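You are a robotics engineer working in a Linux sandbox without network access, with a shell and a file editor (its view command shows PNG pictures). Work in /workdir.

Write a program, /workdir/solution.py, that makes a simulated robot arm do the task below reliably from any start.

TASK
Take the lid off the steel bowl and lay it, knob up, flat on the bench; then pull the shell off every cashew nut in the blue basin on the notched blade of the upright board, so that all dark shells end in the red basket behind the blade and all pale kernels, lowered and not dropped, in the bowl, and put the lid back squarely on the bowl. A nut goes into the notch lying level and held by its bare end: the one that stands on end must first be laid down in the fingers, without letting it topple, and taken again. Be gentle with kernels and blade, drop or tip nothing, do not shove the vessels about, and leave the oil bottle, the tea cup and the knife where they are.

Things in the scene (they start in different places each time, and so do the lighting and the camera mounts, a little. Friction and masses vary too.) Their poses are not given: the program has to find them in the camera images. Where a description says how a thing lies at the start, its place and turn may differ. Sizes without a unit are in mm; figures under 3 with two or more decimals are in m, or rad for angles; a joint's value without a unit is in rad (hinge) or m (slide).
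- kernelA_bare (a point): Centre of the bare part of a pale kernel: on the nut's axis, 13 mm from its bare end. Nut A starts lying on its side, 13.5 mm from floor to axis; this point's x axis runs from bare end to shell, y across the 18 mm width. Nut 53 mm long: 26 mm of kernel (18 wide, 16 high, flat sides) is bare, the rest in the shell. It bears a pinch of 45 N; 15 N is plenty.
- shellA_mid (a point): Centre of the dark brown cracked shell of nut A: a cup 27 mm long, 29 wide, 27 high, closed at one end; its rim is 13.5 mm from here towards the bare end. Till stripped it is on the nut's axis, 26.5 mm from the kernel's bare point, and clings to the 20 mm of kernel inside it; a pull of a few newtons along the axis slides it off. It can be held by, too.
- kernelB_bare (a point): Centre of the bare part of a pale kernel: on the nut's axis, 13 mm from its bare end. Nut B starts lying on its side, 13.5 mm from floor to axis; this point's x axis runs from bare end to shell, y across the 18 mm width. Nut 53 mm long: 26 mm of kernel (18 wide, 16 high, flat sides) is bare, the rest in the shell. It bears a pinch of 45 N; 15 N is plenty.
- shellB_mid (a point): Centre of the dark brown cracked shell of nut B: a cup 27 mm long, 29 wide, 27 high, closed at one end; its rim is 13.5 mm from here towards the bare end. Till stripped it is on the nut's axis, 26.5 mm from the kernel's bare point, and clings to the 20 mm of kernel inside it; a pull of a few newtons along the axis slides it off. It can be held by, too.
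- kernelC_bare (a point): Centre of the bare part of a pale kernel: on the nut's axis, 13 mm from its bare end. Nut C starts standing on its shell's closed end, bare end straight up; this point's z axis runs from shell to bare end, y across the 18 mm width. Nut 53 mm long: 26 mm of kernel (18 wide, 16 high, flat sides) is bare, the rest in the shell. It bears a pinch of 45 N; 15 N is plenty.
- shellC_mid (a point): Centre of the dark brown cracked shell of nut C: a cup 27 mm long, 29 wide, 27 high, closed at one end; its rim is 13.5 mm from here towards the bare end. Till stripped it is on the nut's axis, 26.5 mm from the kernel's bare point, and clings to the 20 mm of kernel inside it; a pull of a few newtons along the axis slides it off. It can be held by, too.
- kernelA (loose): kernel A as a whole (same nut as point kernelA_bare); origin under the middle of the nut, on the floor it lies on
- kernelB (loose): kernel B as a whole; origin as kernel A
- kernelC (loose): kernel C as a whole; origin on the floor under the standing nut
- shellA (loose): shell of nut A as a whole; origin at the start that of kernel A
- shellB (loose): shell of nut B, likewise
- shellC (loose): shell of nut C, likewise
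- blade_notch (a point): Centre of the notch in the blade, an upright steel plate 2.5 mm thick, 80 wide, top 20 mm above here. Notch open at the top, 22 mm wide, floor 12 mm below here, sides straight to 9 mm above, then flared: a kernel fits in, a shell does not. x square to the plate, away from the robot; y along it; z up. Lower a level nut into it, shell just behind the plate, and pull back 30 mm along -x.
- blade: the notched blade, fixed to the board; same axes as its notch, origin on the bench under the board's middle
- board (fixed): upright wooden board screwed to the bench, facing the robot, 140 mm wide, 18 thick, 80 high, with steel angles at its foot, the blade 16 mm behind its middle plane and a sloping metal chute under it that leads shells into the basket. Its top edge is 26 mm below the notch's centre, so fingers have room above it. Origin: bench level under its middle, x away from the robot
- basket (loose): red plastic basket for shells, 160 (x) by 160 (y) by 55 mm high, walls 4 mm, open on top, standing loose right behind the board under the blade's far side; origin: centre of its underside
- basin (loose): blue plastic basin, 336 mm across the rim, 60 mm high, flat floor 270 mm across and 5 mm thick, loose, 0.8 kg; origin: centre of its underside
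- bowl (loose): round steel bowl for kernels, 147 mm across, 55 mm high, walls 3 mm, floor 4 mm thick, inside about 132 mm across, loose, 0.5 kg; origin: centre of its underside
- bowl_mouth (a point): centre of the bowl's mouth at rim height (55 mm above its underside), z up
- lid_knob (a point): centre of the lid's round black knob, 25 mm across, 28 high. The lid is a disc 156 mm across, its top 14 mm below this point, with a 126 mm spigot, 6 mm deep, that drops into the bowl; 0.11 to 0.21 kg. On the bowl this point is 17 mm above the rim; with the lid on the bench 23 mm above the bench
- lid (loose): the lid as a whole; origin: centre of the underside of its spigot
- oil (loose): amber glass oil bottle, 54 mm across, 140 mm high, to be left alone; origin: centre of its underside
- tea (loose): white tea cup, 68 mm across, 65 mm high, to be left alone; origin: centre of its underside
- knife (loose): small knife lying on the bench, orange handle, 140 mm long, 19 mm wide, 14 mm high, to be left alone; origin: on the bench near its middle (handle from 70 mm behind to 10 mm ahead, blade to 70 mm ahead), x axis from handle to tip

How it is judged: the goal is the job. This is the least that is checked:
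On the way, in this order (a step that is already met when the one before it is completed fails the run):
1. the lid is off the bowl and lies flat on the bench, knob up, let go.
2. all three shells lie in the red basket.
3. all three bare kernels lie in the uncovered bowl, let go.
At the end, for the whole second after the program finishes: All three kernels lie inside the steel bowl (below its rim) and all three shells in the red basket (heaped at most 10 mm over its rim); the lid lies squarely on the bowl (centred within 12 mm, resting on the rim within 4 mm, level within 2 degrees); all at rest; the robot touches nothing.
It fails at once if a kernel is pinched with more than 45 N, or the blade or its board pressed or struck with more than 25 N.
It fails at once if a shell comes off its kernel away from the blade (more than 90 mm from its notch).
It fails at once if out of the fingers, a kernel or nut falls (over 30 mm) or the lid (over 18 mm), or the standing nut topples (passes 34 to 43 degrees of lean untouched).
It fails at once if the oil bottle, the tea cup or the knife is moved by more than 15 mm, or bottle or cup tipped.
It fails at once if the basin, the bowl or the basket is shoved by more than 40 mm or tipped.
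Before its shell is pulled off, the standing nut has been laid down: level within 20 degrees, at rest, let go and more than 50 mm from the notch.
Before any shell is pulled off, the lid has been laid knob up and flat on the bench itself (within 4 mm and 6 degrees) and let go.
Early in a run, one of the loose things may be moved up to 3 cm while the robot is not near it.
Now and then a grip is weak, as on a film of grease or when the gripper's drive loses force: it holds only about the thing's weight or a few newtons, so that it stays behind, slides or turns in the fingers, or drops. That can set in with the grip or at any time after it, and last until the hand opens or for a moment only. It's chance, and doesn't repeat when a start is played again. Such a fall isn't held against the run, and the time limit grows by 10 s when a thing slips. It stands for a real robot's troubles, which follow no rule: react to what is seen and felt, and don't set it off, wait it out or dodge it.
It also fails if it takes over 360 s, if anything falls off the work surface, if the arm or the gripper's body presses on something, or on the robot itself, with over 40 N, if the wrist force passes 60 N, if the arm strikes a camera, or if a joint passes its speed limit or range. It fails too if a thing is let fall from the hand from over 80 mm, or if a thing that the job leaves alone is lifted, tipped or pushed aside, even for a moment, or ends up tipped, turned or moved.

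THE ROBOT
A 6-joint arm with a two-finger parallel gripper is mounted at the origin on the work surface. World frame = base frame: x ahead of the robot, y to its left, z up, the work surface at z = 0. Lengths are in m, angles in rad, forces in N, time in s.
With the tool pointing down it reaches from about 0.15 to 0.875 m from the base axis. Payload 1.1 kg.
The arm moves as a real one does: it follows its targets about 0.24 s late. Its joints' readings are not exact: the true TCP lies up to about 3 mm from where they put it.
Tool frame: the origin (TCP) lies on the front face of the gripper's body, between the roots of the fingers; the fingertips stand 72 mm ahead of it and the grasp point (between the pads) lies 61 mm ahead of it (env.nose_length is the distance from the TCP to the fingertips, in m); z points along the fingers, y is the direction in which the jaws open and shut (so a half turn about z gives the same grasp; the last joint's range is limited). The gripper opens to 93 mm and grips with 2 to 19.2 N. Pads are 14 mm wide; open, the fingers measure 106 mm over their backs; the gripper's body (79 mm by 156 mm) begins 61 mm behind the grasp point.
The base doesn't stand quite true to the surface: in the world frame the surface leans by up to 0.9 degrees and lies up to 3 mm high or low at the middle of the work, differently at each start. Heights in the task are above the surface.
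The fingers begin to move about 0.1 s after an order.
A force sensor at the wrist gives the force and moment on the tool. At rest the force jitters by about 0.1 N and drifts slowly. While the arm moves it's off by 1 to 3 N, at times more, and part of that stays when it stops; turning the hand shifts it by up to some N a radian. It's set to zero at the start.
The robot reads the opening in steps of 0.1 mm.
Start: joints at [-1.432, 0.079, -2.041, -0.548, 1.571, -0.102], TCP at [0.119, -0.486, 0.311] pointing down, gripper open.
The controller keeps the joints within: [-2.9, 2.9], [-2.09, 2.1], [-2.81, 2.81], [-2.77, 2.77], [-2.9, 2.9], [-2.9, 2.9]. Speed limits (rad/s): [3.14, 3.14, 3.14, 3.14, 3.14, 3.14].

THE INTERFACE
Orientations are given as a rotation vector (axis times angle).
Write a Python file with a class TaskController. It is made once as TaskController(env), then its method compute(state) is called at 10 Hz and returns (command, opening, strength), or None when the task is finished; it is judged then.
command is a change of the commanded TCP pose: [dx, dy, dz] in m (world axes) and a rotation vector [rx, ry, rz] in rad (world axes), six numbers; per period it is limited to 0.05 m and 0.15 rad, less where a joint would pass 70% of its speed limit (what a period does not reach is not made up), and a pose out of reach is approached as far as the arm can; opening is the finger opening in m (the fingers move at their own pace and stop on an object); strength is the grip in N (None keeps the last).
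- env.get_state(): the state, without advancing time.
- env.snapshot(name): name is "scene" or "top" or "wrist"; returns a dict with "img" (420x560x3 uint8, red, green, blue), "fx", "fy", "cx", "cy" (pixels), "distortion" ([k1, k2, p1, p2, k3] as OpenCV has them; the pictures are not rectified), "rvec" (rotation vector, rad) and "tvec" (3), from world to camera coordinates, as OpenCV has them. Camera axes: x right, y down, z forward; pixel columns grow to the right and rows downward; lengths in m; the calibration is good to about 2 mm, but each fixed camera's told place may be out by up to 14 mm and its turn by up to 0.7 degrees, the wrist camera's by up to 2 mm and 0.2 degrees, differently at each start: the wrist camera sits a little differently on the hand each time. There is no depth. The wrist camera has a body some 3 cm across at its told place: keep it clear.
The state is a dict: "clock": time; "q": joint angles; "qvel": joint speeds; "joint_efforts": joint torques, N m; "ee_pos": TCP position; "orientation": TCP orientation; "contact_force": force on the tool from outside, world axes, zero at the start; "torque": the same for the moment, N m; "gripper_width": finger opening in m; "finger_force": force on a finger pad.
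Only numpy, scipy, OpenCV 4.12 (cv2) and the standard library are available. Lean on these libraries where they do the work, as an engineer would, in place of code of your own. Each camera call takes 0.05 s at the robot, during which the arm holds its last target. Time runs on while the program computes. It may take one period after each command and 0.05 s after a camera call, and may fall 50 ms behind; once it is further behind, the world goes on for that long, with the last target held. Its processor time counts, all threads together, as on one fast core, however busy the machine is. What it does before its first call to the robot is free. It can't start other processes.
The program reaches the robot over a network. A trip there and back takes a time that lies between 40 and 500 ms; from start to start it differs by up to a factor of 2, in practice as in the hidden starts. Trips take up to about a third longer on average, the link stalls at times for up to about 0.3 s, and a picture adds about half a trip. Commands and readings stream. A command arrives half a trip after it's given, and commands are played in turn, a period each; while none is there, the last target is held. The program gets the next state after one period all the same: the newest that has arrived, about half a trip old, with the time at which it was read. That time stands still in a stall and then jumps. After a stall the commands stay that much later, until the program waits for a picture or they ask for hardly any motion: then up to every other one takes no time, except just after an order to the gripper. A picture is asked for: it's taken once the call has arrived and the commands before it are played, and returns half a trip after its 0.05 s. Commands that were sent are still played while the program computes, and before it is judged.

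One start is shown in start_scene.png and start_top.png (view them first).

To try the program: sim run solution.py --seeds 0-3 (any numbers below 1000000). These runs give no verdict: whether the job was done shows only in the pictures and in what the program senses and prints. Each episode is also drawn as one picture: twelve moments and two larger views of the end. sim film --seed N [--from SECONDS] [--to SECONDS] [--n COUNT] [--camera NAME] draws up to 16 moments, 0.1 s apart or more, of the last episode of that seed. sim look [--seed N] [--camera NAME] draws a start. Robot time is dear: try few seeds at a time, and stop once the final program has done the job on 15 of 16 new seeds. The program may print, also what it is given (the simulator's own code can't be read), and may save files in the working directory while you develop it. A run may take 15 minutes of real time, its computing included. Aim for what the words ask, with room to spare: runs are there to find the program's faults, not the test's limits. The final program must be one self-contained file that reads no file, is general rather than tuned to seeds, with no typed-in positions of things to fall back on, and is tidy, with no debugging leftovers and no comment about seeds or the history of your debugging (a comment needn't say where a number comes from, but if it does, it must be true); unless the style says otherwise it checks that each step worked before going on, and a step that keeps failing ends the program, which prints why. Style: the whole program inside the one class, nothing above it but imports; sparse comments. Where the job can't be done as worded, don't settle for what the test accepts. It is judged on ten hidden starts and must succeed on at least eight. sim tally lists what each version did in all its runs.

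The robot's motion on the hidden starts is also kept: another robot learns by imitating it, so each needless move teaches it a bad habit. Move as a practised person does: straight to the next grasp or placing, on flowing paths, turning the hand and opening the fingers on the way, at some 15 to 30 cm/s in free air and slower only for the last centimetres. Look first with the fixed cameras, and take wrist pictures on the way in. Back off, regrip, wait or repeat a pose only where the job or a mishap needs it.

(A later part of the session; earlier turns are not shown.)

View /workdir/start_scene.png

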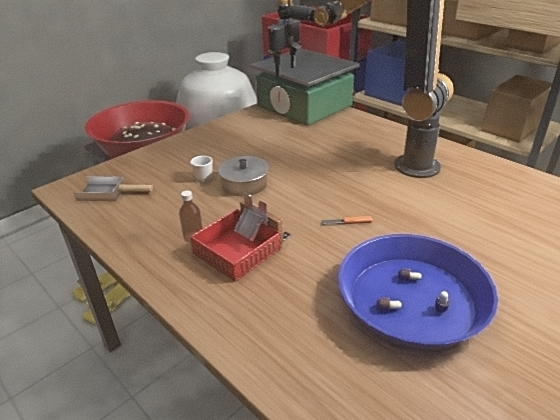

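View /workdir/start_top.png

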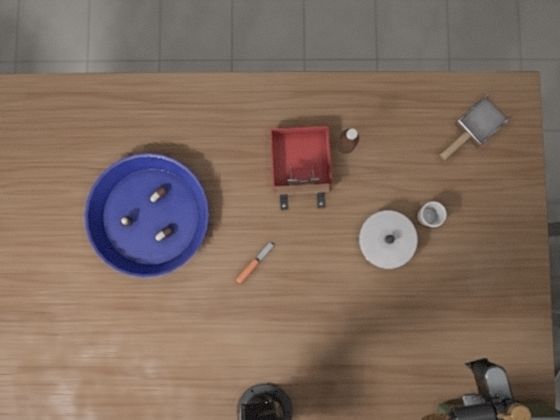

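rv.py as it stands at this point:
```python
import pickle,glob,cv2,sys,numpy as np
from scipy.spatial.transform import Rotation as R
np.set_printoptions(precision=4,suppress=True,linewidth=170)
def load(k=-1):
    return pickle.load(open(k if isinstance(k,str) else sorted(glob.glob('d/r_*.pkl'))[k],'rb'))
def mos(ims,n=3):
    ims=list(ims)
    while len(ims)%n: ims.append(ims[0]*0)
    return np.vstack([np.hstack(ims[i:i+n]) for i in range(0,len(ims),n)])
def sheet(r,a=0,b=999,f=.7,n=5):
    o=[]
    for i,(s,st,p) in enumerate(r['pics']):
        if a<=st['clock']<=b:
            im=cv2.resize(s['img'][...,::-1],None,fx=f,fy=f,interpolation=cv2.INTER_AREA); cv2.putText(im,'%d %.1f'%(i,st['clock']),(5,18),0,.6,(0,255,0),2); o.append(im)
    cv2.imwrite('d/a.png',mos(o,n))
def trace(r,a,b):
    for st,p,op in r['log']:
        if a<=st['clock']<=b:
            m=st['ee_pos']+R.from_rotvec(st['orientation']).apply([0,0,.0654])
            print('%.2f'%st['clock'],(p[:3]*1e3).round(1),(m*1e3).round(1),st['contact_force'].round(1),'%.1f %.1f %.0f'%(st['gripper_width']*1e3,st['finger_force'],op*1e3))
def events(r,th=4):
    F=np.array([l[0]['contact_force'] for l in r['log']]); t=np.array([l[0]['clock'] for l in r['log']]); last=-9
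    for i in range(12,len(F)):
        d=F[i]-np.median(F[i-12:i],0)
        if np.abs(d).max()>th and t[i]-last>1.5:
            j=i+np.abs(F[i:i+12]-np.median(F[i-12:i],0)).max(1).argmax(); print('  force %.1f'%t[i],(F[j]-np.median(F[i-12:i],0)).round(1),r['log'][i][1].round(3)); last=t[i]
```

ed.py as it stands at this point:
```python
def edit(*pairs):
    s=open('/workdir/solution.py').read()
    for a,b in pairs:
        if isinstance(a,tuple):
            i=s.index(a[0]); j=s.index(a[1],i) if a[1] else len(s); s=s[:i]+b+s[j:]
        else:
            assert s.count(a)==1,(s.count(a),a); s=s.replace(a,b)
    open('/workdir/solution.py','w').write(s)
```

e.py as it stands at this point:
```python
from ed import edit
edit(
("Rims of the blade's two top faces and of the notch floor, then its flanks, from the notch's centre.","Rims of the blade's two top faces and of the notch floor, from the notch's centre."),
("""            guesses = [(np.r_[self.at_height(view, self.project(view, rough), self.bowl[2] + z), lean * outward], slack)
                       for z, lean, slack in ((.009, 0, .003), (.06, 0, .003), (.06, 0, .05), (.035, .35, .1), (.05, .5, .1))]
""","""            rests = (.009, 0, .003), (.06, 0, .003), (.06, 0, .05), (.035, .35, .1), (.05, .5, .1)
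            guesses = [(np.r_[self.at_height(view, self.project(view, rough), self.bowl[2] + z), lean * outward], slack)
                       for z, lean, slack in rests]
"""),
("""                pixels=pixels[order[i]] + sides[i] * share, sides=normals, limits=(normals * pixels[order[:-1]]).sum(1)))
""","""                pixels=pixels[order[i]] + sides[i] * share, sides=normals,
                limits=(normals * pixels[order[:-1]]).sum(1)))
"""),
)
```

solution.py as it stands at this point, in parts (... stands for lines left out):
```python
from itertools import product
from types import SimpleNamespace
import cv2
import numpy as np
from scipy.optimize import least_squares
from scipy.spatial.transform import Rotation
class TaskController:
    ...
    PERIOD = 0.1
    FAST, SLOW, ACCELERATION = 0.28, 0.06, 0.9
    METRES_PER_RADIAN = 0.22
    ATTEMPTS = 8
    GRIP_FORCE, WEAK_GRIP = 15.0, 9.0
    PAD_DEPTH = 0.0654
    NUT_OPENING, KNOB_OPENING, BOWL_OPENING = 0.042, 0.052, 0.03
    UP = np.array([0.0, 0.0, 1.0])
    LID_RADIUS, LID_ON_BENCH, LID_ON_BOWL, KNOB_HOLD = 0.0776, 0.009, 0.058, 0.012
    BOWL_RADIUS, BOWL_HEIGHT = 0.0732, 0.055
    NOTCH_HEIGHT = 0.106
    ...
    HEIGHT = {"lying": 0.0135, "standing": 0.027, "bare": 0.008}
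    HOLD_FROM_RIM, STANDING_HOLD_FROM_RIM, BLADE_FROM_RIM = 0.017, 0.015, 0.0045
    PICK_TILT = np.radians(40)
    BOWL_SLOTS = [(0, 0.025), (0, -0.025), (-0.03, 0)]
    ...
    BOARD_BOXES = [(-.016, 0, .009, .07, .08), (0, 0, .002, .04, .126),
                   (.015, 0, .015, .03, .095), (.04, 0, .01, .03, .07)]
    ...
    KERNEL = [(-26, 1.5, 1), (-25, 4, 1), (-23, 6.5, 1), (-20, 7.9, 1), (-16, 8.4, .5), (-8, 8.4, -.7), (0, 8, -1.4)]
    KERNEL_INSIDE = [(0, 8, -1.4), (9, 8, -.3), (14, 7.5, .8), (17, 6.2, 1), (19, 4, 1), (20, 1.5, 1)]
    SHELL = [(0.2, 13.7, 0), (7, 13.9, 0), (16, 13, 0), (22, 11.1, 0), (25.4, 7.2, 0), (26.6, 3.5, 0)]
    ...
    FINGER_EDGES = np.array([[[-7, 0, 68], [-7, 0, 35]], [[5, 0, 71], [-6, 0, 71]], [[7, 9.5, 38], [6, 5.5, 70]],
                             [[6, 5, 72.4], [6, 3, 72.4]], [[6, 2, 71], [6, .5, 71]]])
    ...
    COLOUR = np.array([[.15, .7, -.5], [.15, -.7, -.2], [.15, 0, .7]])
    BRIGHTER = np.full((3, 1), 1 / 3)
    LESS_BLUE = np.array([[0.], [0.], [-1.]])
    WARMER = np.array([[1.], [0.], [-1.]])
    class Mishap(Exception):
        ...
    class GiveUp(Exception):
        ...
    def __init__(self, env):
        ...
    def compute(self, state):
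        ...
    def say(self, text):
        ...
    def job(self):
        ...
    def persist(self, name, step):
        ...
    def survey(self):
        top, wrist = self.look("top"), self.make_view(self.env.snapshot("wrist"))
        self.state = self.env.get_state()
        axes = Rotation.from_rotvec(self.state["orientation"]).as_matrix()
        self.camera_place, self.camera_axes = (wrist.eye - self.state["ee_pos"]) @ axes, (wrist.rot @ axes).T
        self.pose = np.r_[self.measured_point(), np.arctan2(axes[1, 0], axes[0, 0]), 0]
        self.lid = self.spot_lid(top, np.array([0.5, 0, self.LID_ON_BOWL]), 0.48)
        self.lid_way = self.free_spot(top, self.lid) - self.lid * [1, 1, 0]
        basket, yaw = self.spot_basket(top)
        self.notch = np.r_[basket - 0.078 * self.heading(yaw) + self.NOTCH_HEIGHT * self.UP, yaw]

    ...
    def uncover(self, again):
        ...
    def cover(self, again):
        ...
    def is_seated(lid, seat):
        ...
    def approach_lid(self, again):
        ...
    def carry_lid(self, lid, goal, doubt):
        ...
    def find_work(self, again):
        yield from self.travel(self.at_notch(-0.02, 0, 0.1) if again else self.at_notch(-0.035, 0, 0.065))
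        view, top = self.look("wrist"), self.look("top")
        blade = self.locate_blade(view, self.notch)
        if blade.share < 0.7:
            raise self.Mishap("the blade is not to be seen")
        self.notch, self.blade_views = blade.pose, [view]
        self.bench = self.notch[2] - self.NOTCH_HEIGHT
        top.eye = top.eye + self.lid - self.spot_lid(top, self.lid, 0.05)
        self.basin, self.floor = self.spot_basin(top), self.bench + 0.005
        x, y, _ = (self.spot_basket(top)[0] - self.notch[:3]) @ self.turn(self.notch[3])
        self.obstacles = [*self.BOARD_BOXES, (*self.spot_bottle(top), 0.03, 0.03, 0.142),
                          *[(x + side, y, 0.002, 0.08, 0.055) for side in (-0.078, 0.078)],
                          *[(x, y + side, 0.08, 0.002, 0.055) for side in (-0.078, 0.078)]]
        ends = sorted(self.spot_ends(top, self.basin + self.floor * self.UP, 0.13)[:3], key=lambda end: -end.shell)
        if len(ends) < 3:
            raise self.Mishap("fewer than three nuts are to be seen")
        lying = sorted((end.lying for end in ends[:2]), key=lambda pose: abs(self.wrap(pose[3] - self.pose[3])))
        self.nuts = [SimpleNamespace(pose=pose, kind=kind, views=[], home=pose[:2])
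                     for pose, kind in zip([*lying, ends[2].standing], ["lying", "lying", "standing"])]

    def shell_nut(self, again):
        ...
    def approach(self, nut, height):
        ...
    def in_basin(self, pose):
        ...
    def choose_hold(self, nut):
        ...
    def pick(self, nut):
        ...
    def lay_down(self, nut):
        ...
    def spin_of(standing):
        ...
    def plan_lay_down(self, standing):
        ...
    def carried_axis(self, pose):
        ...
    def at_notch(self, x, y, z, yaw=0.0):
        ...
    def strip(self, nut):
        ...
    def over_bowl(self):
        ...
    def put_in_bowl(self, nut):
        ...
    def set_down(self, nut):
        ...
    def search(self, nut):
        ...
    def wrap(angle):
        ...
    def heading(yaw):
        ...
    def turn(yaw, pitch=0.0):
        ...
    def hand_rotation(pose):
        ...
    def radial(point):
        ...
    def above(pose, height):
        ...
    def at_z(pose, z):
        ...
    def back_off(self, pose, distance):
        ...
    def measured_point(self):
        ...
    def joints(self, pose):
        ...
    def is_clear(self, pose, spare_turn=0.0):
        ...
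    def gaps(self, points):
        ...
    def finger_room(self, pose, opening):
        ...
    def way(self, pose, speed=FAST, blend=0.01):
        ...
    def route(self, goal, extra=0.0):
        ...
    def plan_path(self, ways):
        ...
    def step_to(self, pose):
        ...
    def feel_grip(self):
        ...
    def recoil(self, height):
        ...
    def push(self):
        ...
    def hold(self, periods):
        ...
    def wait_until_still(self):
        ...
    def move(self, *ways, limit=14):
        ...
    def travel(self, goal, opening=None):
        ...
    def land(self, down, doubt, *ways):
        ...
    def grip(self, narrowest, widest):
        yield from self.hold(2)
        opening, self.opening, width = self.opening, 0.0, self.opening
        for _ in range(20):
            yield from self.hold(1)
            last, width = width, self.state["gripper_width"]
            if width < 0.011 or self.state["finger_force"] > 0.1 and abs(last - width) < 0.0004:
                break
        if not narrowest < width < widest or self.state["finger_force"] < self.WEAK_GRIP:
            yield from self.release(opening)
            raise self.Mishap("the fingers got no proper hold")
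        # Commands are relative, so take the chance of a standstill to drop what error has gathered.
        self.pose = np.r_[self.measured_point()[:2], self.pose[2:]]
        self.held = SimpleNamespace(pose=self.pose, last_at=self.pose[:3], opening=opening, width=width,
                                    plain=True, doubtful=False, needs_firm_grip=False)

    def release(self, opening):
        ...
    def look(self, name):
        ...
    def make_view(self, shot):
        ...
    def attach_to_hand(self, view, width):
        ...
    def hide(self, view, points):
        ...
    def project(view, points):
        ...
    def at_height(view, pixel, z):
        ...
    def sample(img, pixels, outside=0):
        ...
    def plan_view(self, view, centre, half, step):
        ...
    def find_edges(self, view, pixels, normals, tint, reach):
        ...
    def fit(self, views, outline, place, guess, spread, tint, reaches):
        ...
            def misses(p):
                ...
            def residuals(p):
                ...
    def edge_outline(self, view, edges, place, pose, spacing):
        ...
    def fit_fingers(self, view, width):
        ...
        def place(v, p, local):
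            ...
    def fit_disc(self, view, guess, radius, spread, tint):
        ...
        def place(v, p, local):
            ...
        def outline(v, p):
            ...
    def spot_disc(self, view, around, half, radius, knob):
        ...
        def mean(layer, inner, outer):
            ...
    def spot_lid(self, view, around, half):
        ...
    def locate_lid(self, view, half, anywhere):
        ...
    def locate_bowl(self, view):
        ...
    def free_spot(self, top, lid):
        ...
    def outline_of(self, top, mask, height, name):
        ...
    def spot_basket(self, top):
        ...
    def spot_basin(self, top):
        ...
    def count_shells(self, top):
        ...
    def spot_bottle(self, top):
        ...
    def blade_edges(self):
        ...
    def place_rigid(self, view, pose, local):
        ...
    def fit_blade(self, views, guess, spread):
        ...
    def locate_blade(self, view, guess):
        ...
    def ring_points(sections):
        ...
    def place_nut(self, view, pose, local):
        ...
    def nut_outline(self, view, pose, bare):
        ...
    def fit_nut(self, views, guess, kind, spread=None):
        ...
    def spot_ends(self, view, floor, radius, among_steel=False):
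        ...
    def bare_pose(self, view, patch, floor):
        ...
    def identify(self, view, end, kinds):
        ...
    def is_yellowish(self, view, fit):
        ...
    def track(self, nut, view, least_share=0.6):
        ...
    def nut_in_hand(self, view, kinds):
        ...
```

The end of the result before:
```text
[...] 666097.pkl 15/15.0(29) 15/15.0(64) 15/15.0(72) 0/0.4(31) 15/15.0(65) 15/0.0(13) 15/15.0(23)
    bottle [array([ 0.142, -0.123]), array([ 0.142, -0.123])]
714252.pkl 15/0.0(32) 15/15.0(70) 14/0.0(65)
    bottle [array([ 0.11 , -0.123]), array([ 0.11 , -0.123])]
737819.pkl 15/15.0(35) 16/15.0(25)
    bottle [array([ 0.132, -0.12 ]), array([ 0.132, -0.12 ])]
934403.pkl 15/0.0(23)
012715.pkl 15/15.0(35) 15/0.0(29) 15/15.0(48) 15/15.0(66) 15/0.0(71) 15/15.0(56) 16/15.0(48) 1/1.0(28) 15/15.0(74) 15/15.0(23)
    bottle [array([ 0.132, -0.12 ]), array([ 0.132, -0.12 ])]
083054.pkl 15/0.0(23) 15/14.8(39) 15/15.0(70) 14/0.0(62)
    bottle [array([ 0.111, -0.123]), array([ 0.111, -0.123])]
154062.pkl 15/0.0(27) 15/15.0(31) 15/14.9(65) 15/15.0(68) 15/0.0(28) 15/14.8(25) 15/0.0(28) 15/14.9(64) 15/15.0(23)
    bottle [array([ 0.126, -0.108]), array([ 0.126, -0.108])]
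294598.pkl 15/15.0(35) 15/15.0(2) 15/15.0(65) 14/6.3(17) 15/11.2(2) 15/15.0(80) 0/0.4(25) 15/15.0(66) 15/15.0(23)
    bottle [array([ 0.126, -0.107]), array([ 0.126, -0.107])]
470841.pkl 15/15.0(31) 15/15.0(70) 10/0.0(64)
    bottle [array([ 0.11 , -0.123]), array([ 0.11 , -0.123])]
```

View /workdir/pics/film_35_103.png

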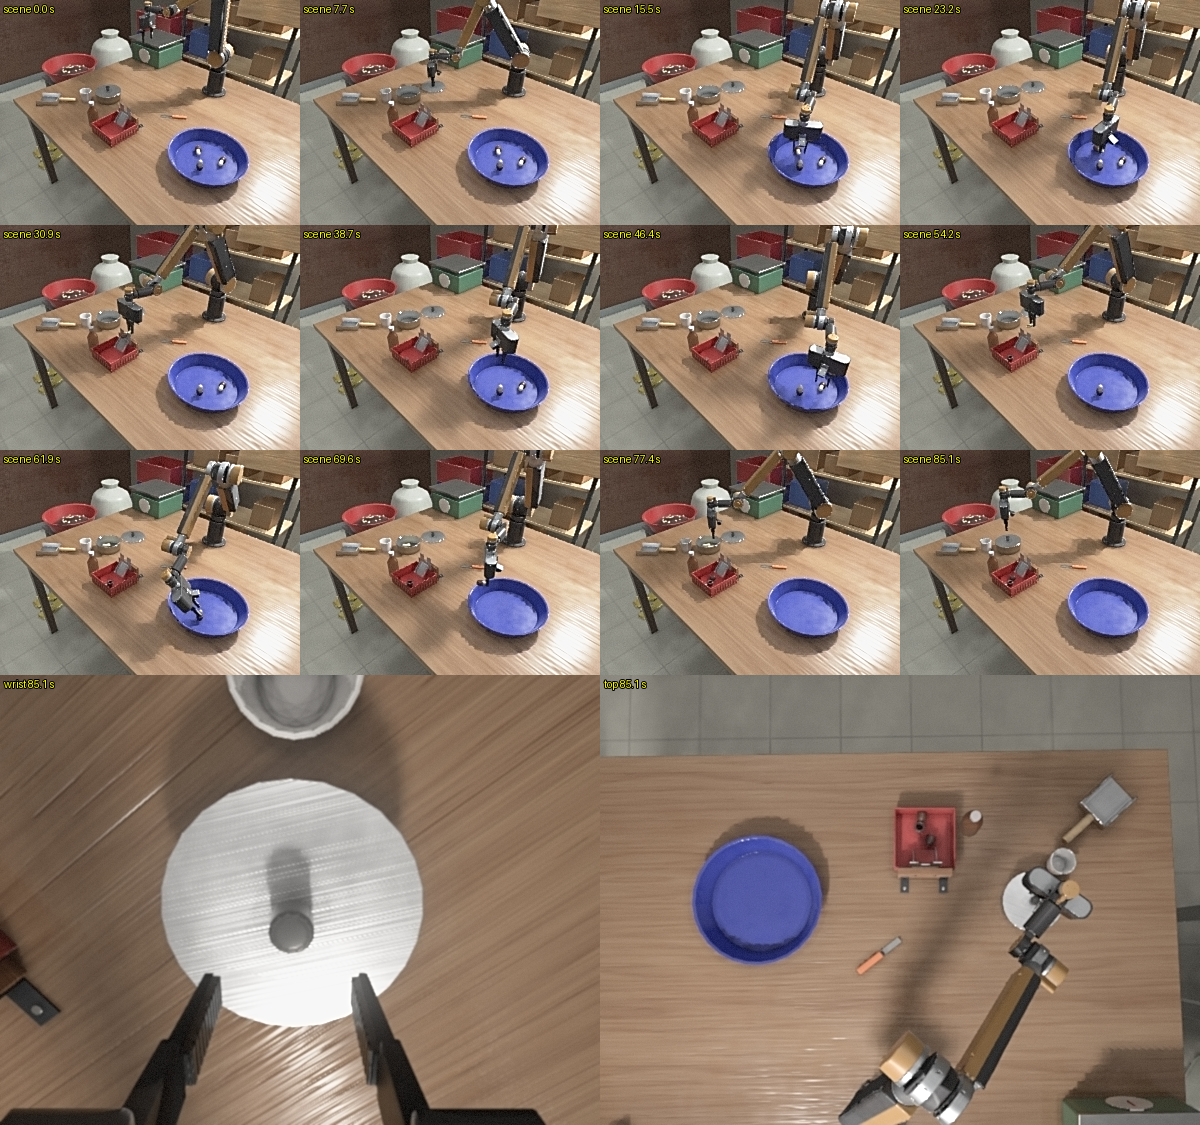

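```bash
cd /workdir && python3 -c "
from rv import *
r=load(glob.glob('d/r_*294598.pkl')[0])
for t,x in r['txt']:
    if 'weak' in x or 'hold' in x: print(t,x); trace(r,t-.8,t+.7)
"
```

```text
15.1 shelling a nut: the grip went weak
14.32 [532.4 335.2  16.4] [531.5 336.7  41.7] [ 0.9  0.2 -1. ] 42.0 0.0 42
14.42 [532.4 335.2  16.4] [531.8 336.1  33.2] [0.9 0.3 0. ] 42.0 0.0 0
14.53 [532.4 335.2  16.4] [531.7 335.7  25.1] [-0.5 -0.3 -0.8] 42.0 0.0 0
14.63 [532.4 335.2  16.4] [531.5 335.4  20.2] [ 0.1 -0.9 -0.4] 42.0 0.0 0
14.73 [532.4 335.2  16.4] [531.5 335.4  18.2] [-0.1 -0.2 -0.2] 42.0 0.0 0
14.81 [532.4 335.2  16.4] [531.6 335.4  17.5] [ 0.2  0.2 -0.2] 31.9 0.0 0
14.93 [532.4 335.2  16.4] [531.7 335.4  17.1] [-0.2 -0.2  1.3] 17.9 15.0 0
15.00 [531.7 335.4  20.8] [531.7 335.4  17. ] [-0.2 -0.3  1.4] 17.9 15.0 0
15.10 [531.7 335.4  20.8] [531.6 335.4  16.7] [ 0.6 -0.1  0.4] 18.0 3.6 42
15.23 [531.7 335.4  20.8] [531.5 335.3  16.3] [0.  0.  0.2] 18.0 1.0 42
15.33 [531.7 335.4  20.8] [531.6 335.4  16.3] [ 0.5 -0.1 -0.1] 18.0 1.0 42
15.43 [531.7 335.4  20.8] [531.4 335.3  16.3] [ 0.3 -0.1 -0.2] 18.0 1.0 42
15.53 [531.7 335.4  24.4] [531.5 335.3  17.9] [ 0.8 -0.5  0.5] 33.5 0.0 42
15.63 [531.7 335.4  35.4] [531.8 335.5  19.4] [ 0.6  0.3 -0.2] 41.0 0.0 42
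15.73 [531.9 335.3  53.6] [531.9 335.5  20.3] [ 0.   0.1 -0.2] 41.8 0.0 42
34.0917 shelling a nut: the fingers got no proper hold
33.37 [477.6 271.4  16.3] [477.5 271.4  16.4] [-0.2  0.9  0.2] 17.9 6.3 0
33.48 [477.6 271.4  16.3] [477.5 271.4  16.4] [-0.2  1.   0.3] 17.9 6.3 0
33.56 [477.6 271.4  16.3] [477.5 271.4  16.4] [-0.2  1.   0.2] 17.9 6.3 0
33.69 [477.6 271.4  16.3] [477.4 271.4  16.4] [-0.2  1.   0.3] 17.9 6.3 42
33.78 [477.6 271.4  16.3] [477.4 271.4  16.4] [-0.3  0.8  0.2] 17.9 6.3 42
33.88 [477.6 271.4  16.3] [477.4 271.4  16.4] [-0.2  0.9  0.2] 17.9 6.3 42
33.96 [477.6 271.4  16.3] [477.5 271.4  16.4] [-0.3  0.9  0.2] 17.9 6.3 42
34.09 [477.6 271.4  16.3] [477.4 271.4  16.4] [-0.4  0.8 -0.1] 33.5 0.0 42
34.15 [477.6 271.4  20.2] [477.4 271.4  16.4] [-0.3  0.8 -0.1] 39.6 0.0 42
34.27 [477.6 271.4  31.9] [477.4 271.4  16.4] [-0.3  0.8 -0.1] 41.8 0.0 42
34.33 [477.6 271.4  51.3] [477.4 271.4  16.4] [-0.2  0.8 -0. ] 42.0 0.0 42
34.46 [477.6 271.4  70.7] [477.4 271.4  16.4] [-0.2  0.9 -0.1] 42.0 0.0 42
34.58 [477.6 271.4  82.4] [477.2 271.3  16.3] [-0.1  0.4 -0.5] 42.0 0.0 42
34.67 [477.6 271.4  86.3] [477.1 271.2  18.7] [-0.5  0.9 -0.1] 42.0 0.0 42
34.78 [477.5 271.4  82.5] [477.8 271.5  29.3] [-0.6 -0.  -0.2] 42.0 0.0 42
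36.825 shelling a nut: the grip went weak
36.12 [476.7 270.9  15.9] [477.1 271.   32.1] [-0.2  0.8 -0.8] 42.0 0.0 0
36.20 [476.7 270.9  15.9] [476.8 270.9  26. ] [-0.3  0.3 -0.1] 42.0 0.0 0
36.30 [476.7 270.9  15.9] [476.5 270.7  20.7] [0.3 2.  0.3] 42.0 0.0 0
36.40 [476.7 270.9  15.9] [476.4 270.7  18.2] [-0.4  1.5  0.3] 42.0 0.0 0
36.52 [476.7 270.9  15.9] [476.5 270.7  17. ] [-0.   0.9 -0.2] 23.7 0.0 0
36.62 [476.7 270.9  15.9] [476.5 270.8  16.7] [-0.4  0.7  1.5] 17.9 15.0 0
36.72 [476.5 270.8  20.3] [476.5 270.8  16.5] [0.1 1.3 0.2] 17.9 11.2 0
36.83 [476.5 270.8  20.3] [476.4 270.7  16.1] [-0.1  0.9  0. ] 18.0 0.6 42
36.92 [476.5 270.8  20.3] [476.3 270.7  15.9] [-0.3  0.8  0.1] 18.0 0.5 42
36.99 [476.5 270.8  20.3] [476.3 270.7  15.8] [-0.2  0.9 -0.1] 18.0 0.5 42
37.13 [476.5 270.8  20.3] [476.  270.6  16.2] [ 0.2  0.3 -0.3] 18.4 0.0 42
37.22 [476.5 270.8  24. ] [476.3 270.7  17.7] [-0.1  0.4 -0.4] 33.5 0.0 42
37.33 [476.5 270.8  34.9] [476.5 270.8  19.2] [-0.2  0.6 -0.1] 41.1 0.0 42
37.42 [476.6 270.8  53.1] [476.6 270.9  19.8] [ 0.   0.9 -0.1] 41.8 0.0 42
37.52 [476.6 270.9  71.3] [476.6 270.9  20.3] [-0.4  0.6  0. ] 42.0 0.0 42
```

```bash
cd /workdir && cat > e.py <<'E'
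from ed import edit
edit(
("""        basket, yaw = self.spot_basket(top)
        self.notch = np.r_[basket - 0.078""","""        self.basket, yaw = self.spot_basket(top)
        self.notch = np.r_[self.basket - 0.078"""),
("""        top.eye = top.eye + self.lid - self.spot_lid(top, self.lid, 0.05)
""","""        top_error = self.lid - self.spot_lid(top, self.lid, 0.05)
        top.eye = top.eye + top_error
"""),
("(self.spot_basket(top)[0] - self.notch[:3])","(self.basket + top_error - self.notch[:3])"),
("""        opening, self.opening, width = self.opening, 0.0, self.opening
        for _ in range(20):
            yield from self.hold(1)
            last, width = width, self.state["gripper_width"]
            if width < 0.011 or self.state["finger_force"] > 0.1 and abs(last - width) < 0.0004:
                break
""","""        opening, self.opening = self.opening, 0.0
        for _ in range(20):
            last = self.state
            yield from self.hold(1)
            width = self.state["gripper_width"]
            stopped = self.state["clock"] > last["clock"] and abs(last["gripper_width"] - width) < 0.0004
            if width < 0.011 or stopped and self.state["finger_force"] > 0.1:
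                break
"""),
)
E
python3 e.py; sim run solution.py --seeds 102,104-106 > f2.txt 2>&1; cat f2.txt
```

```text
seed 102: ran (69.5 s, 0.38 s of it while the program computed)
  peaks (forces smoothed over 0.04 s; joint_speed as a share of its limit): {'wrist_N': 6.88, 'joint_speed': 0.42}
  printed:
       8.2 s  taking the lid off: ok
      10.7 s  finding the blade and the nuts: ok
      23.8 s  shelling a nut: ok
      29.1 s  shelling a nut: the grip went weak
      41.2 s  shelling a nut: ok
      60.3 s  shelling a nut: ok
      67.2 s  putting the lid on: ok
      67.2 s  giving up: the basket is not to be seen
seed 104: ran (70.39 s, 0.29 s of it while the program computed)
  peaks (forces smoothed over 0.04 s; joint_speed as a share of its limit): {'wrist_N': 11.03, 'joint_speed': 0.41}
  printed:
       4.4 s  taking the lid off: the grip went weak
      10.3 s  taking the lid off: ok
      12.8 s  finding the blade and the nuts: ok
      26.6 s  shelling a nut: ok
      42.3 s  shelling a nut: ok
      61.9 s  shelling a nut: ok
      68.4 s  putting the lid on: ok
      68.4 s  done
seed 105: ran (60.61 s, 0.35 s of it while the program computed)
  peaks (forces smoothed over 0.04 s; joint_speed as a share of its limit): {'wrist_N': 12.52, 'joint_speed': 0.44}
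  printed:
       7.7 s  taking the lid off: ok
      10.0 s  finding the blade and the nuts: ok
      21.4 s  shelling a nut: ok
      34.1 s  shelling a nut: ok
      52.3 s  shelling a nut: ok
      58.7 s  putting the lid on: ok
      58.7 s  done
seed 106: ran (81.2 s, 0.52 s of it while the program computed)
  peaks (forces smoothed over 0.04 s; joint_speed as a share of its limit): {'wrist_N': 6.5, 'joint_speed': 0.4}
  printed:
       8.3 s  taking the lid off: ok
      10.3 s  finding the blade and the nuts: ok
      23.8 s  shelling a nut: ok
      33.3 s  shelling a nut: the nut lies askew in the fingers
      42.2 s  shelling a nut: the grip went weak
      53.9 s  shelling a nut: ok
      72.5 s  shelling a nut: ok
      79.0 s  putting the lid on: ok
      79.0 s  done
seed 102 drawn, picture: /workdir/pics/film_39_102.png
seed 104 drawn, picture: /workdir/pics/film_39_104.png
seed 105 drawn, picture: /workdir/pics/film_39_105.png
seed 106 drawn, picture: /workdir/pics/film_39_106.png
4 run
```

```bash
cd /workdir && sim look --seed 102 --camera top; ls pics | grep -v film | head -80; ls d | grep -v '^r_' | head -100; ls
```

View /workdir/pics/film_39_106.png

```text
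picture: /workdir/pics/look_1.png
look_1.png
part_0_5.png
part_1_11.png
a.png
b.png
p_1799224295485.pkl
p_1799224295506.pkl
p_1799224295652.pkl
p_1799224295907.pkl
p_1799224299621.pkl
p_1799224299923.pkl
q_1799224418074.pkl
q_1799224418076.pkl
q_1799224419818.pkl
q_1799224424165.pkl
q_1799224439805.pkl
scene.png
top.png
wrist.png
d
dev.py
dev.sh
dv.sh
e.py
ed.py
f1.txt
f2.txt
m.py
m2.py
m3.py
m4.py
o.txt
o2.txt
off.py
pics
probe.py
probe2.py
rv.py
show.py
solution.py
start_scene.png
start_top.png
t0.py
t1.py
t2.py
t3.py
t4.py
t5.py
t6.py
t7.py
tail.py
v1.py
vis.py
```

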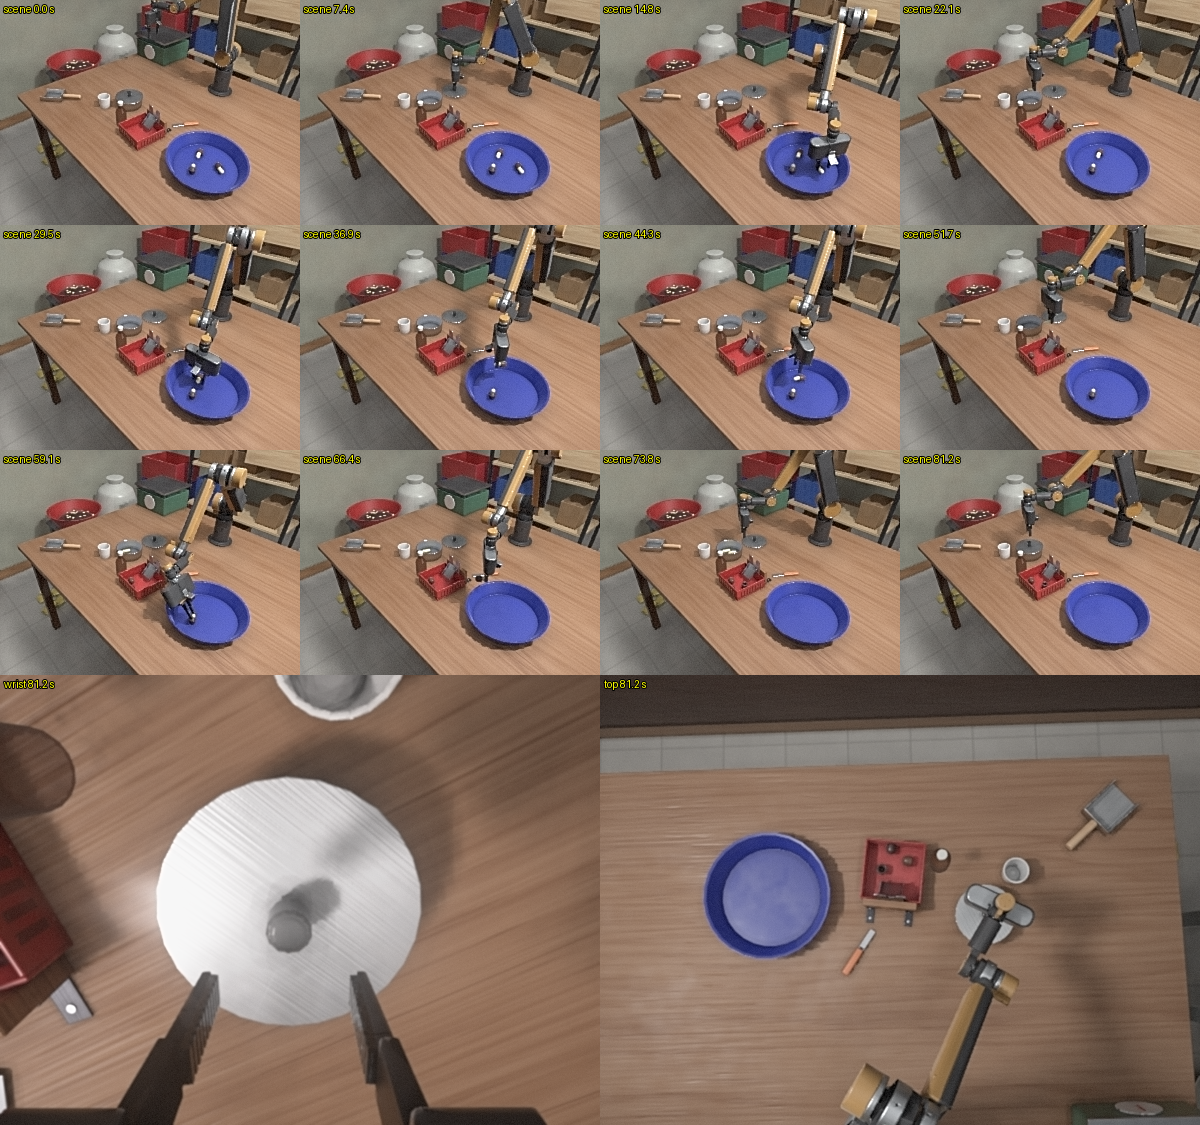

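```bash
cd /workdir && mkdir -p L && cp pics/look_1.png L/102.png && time (for s in $(seq 200 223); do p=$(sim look --seed $s --camera top | sed 's/.*: //'); mv $p L/$s.png; done); python3 -c "
import cv2,glob,numpy as np
from rv import mos
o=[]
for f in sorted(glob.glob('L/*.png')):
    im=cv2.imread(f); 
    if not o: print(im.shape)
    im=cv2.resize(im,(560,420),interpolation=cv2.INTER_AREA)
    img=im[...,::-1].astype(np.float32); img*=np.clip(110/(np.median(img[::8,::8])+1),1,2.5)
    r,g,b=np.moveaxis(img,2,0); m=(r>1.8*g+5)&(b>.8*g); m2=b>1.25*r+8
    v=im.copy(); v[m]=(0,255,0); v[m2]=(255,255,0); v=v[110:330,60:400].copy(); cv2.putText(v,f[2:5],(5,15),0,.5,(255,255,255)); o.append(v)
cv2.imwrite('d/a.png',mos(o,5))"
```

View /workdir/d/a.png

```text
(420, 560, 3)

real	0m40.265s
user	0m0.604s
sys	0m0.219s
```

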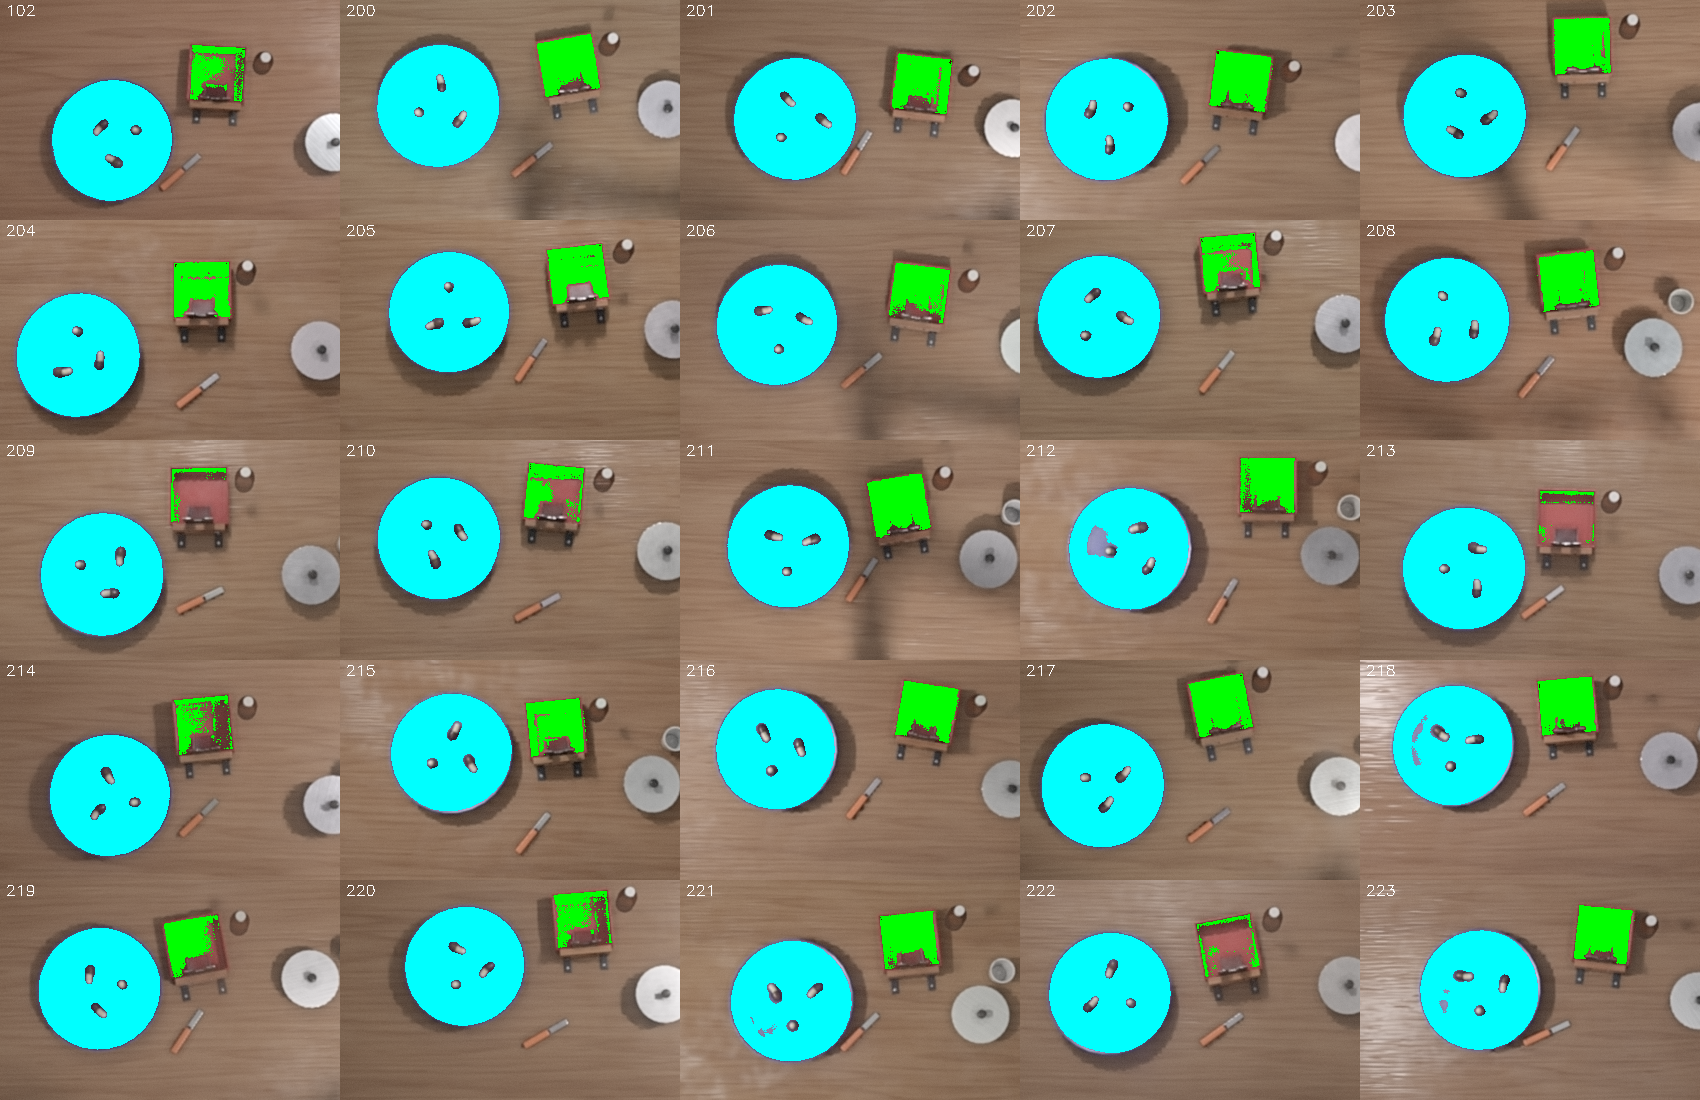

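```bash
cd /workdir && cat > t8.py <<'E'
import cv2,glob,numpy as np
from rv import mos
o=[]
for f in sorted(glob.glob('L/*.png')):
    im=cv2.imread(f)
    img=im[...,::-1].astype(np.float32); img*=np.clip(110/(np.median(img[::8,::8])+1),1,2.5)
    r,g,b=np.moveaxis(np.log(cv2.blur(img,(3,3))+5),2,0)
    red=r+b-2*g; red-=np.median(red); rg=r-g-np.median(r-g)
    q=np.minimum(red,2*rg)
    v=cv2.applyColorMap((q*400).clip(0,255).astype('uint8'),cv2.COLORMAP_JET)
    v=cv2.resize(v,(340,255)); cv2.putText(v,f[2:5],(5,15),0,.5,(255,255,255)); o.append(v)
cv2.imwrite('d/a.png',mos(o,5))
E
python3 t8.py
```

View /workdir/d/a.png

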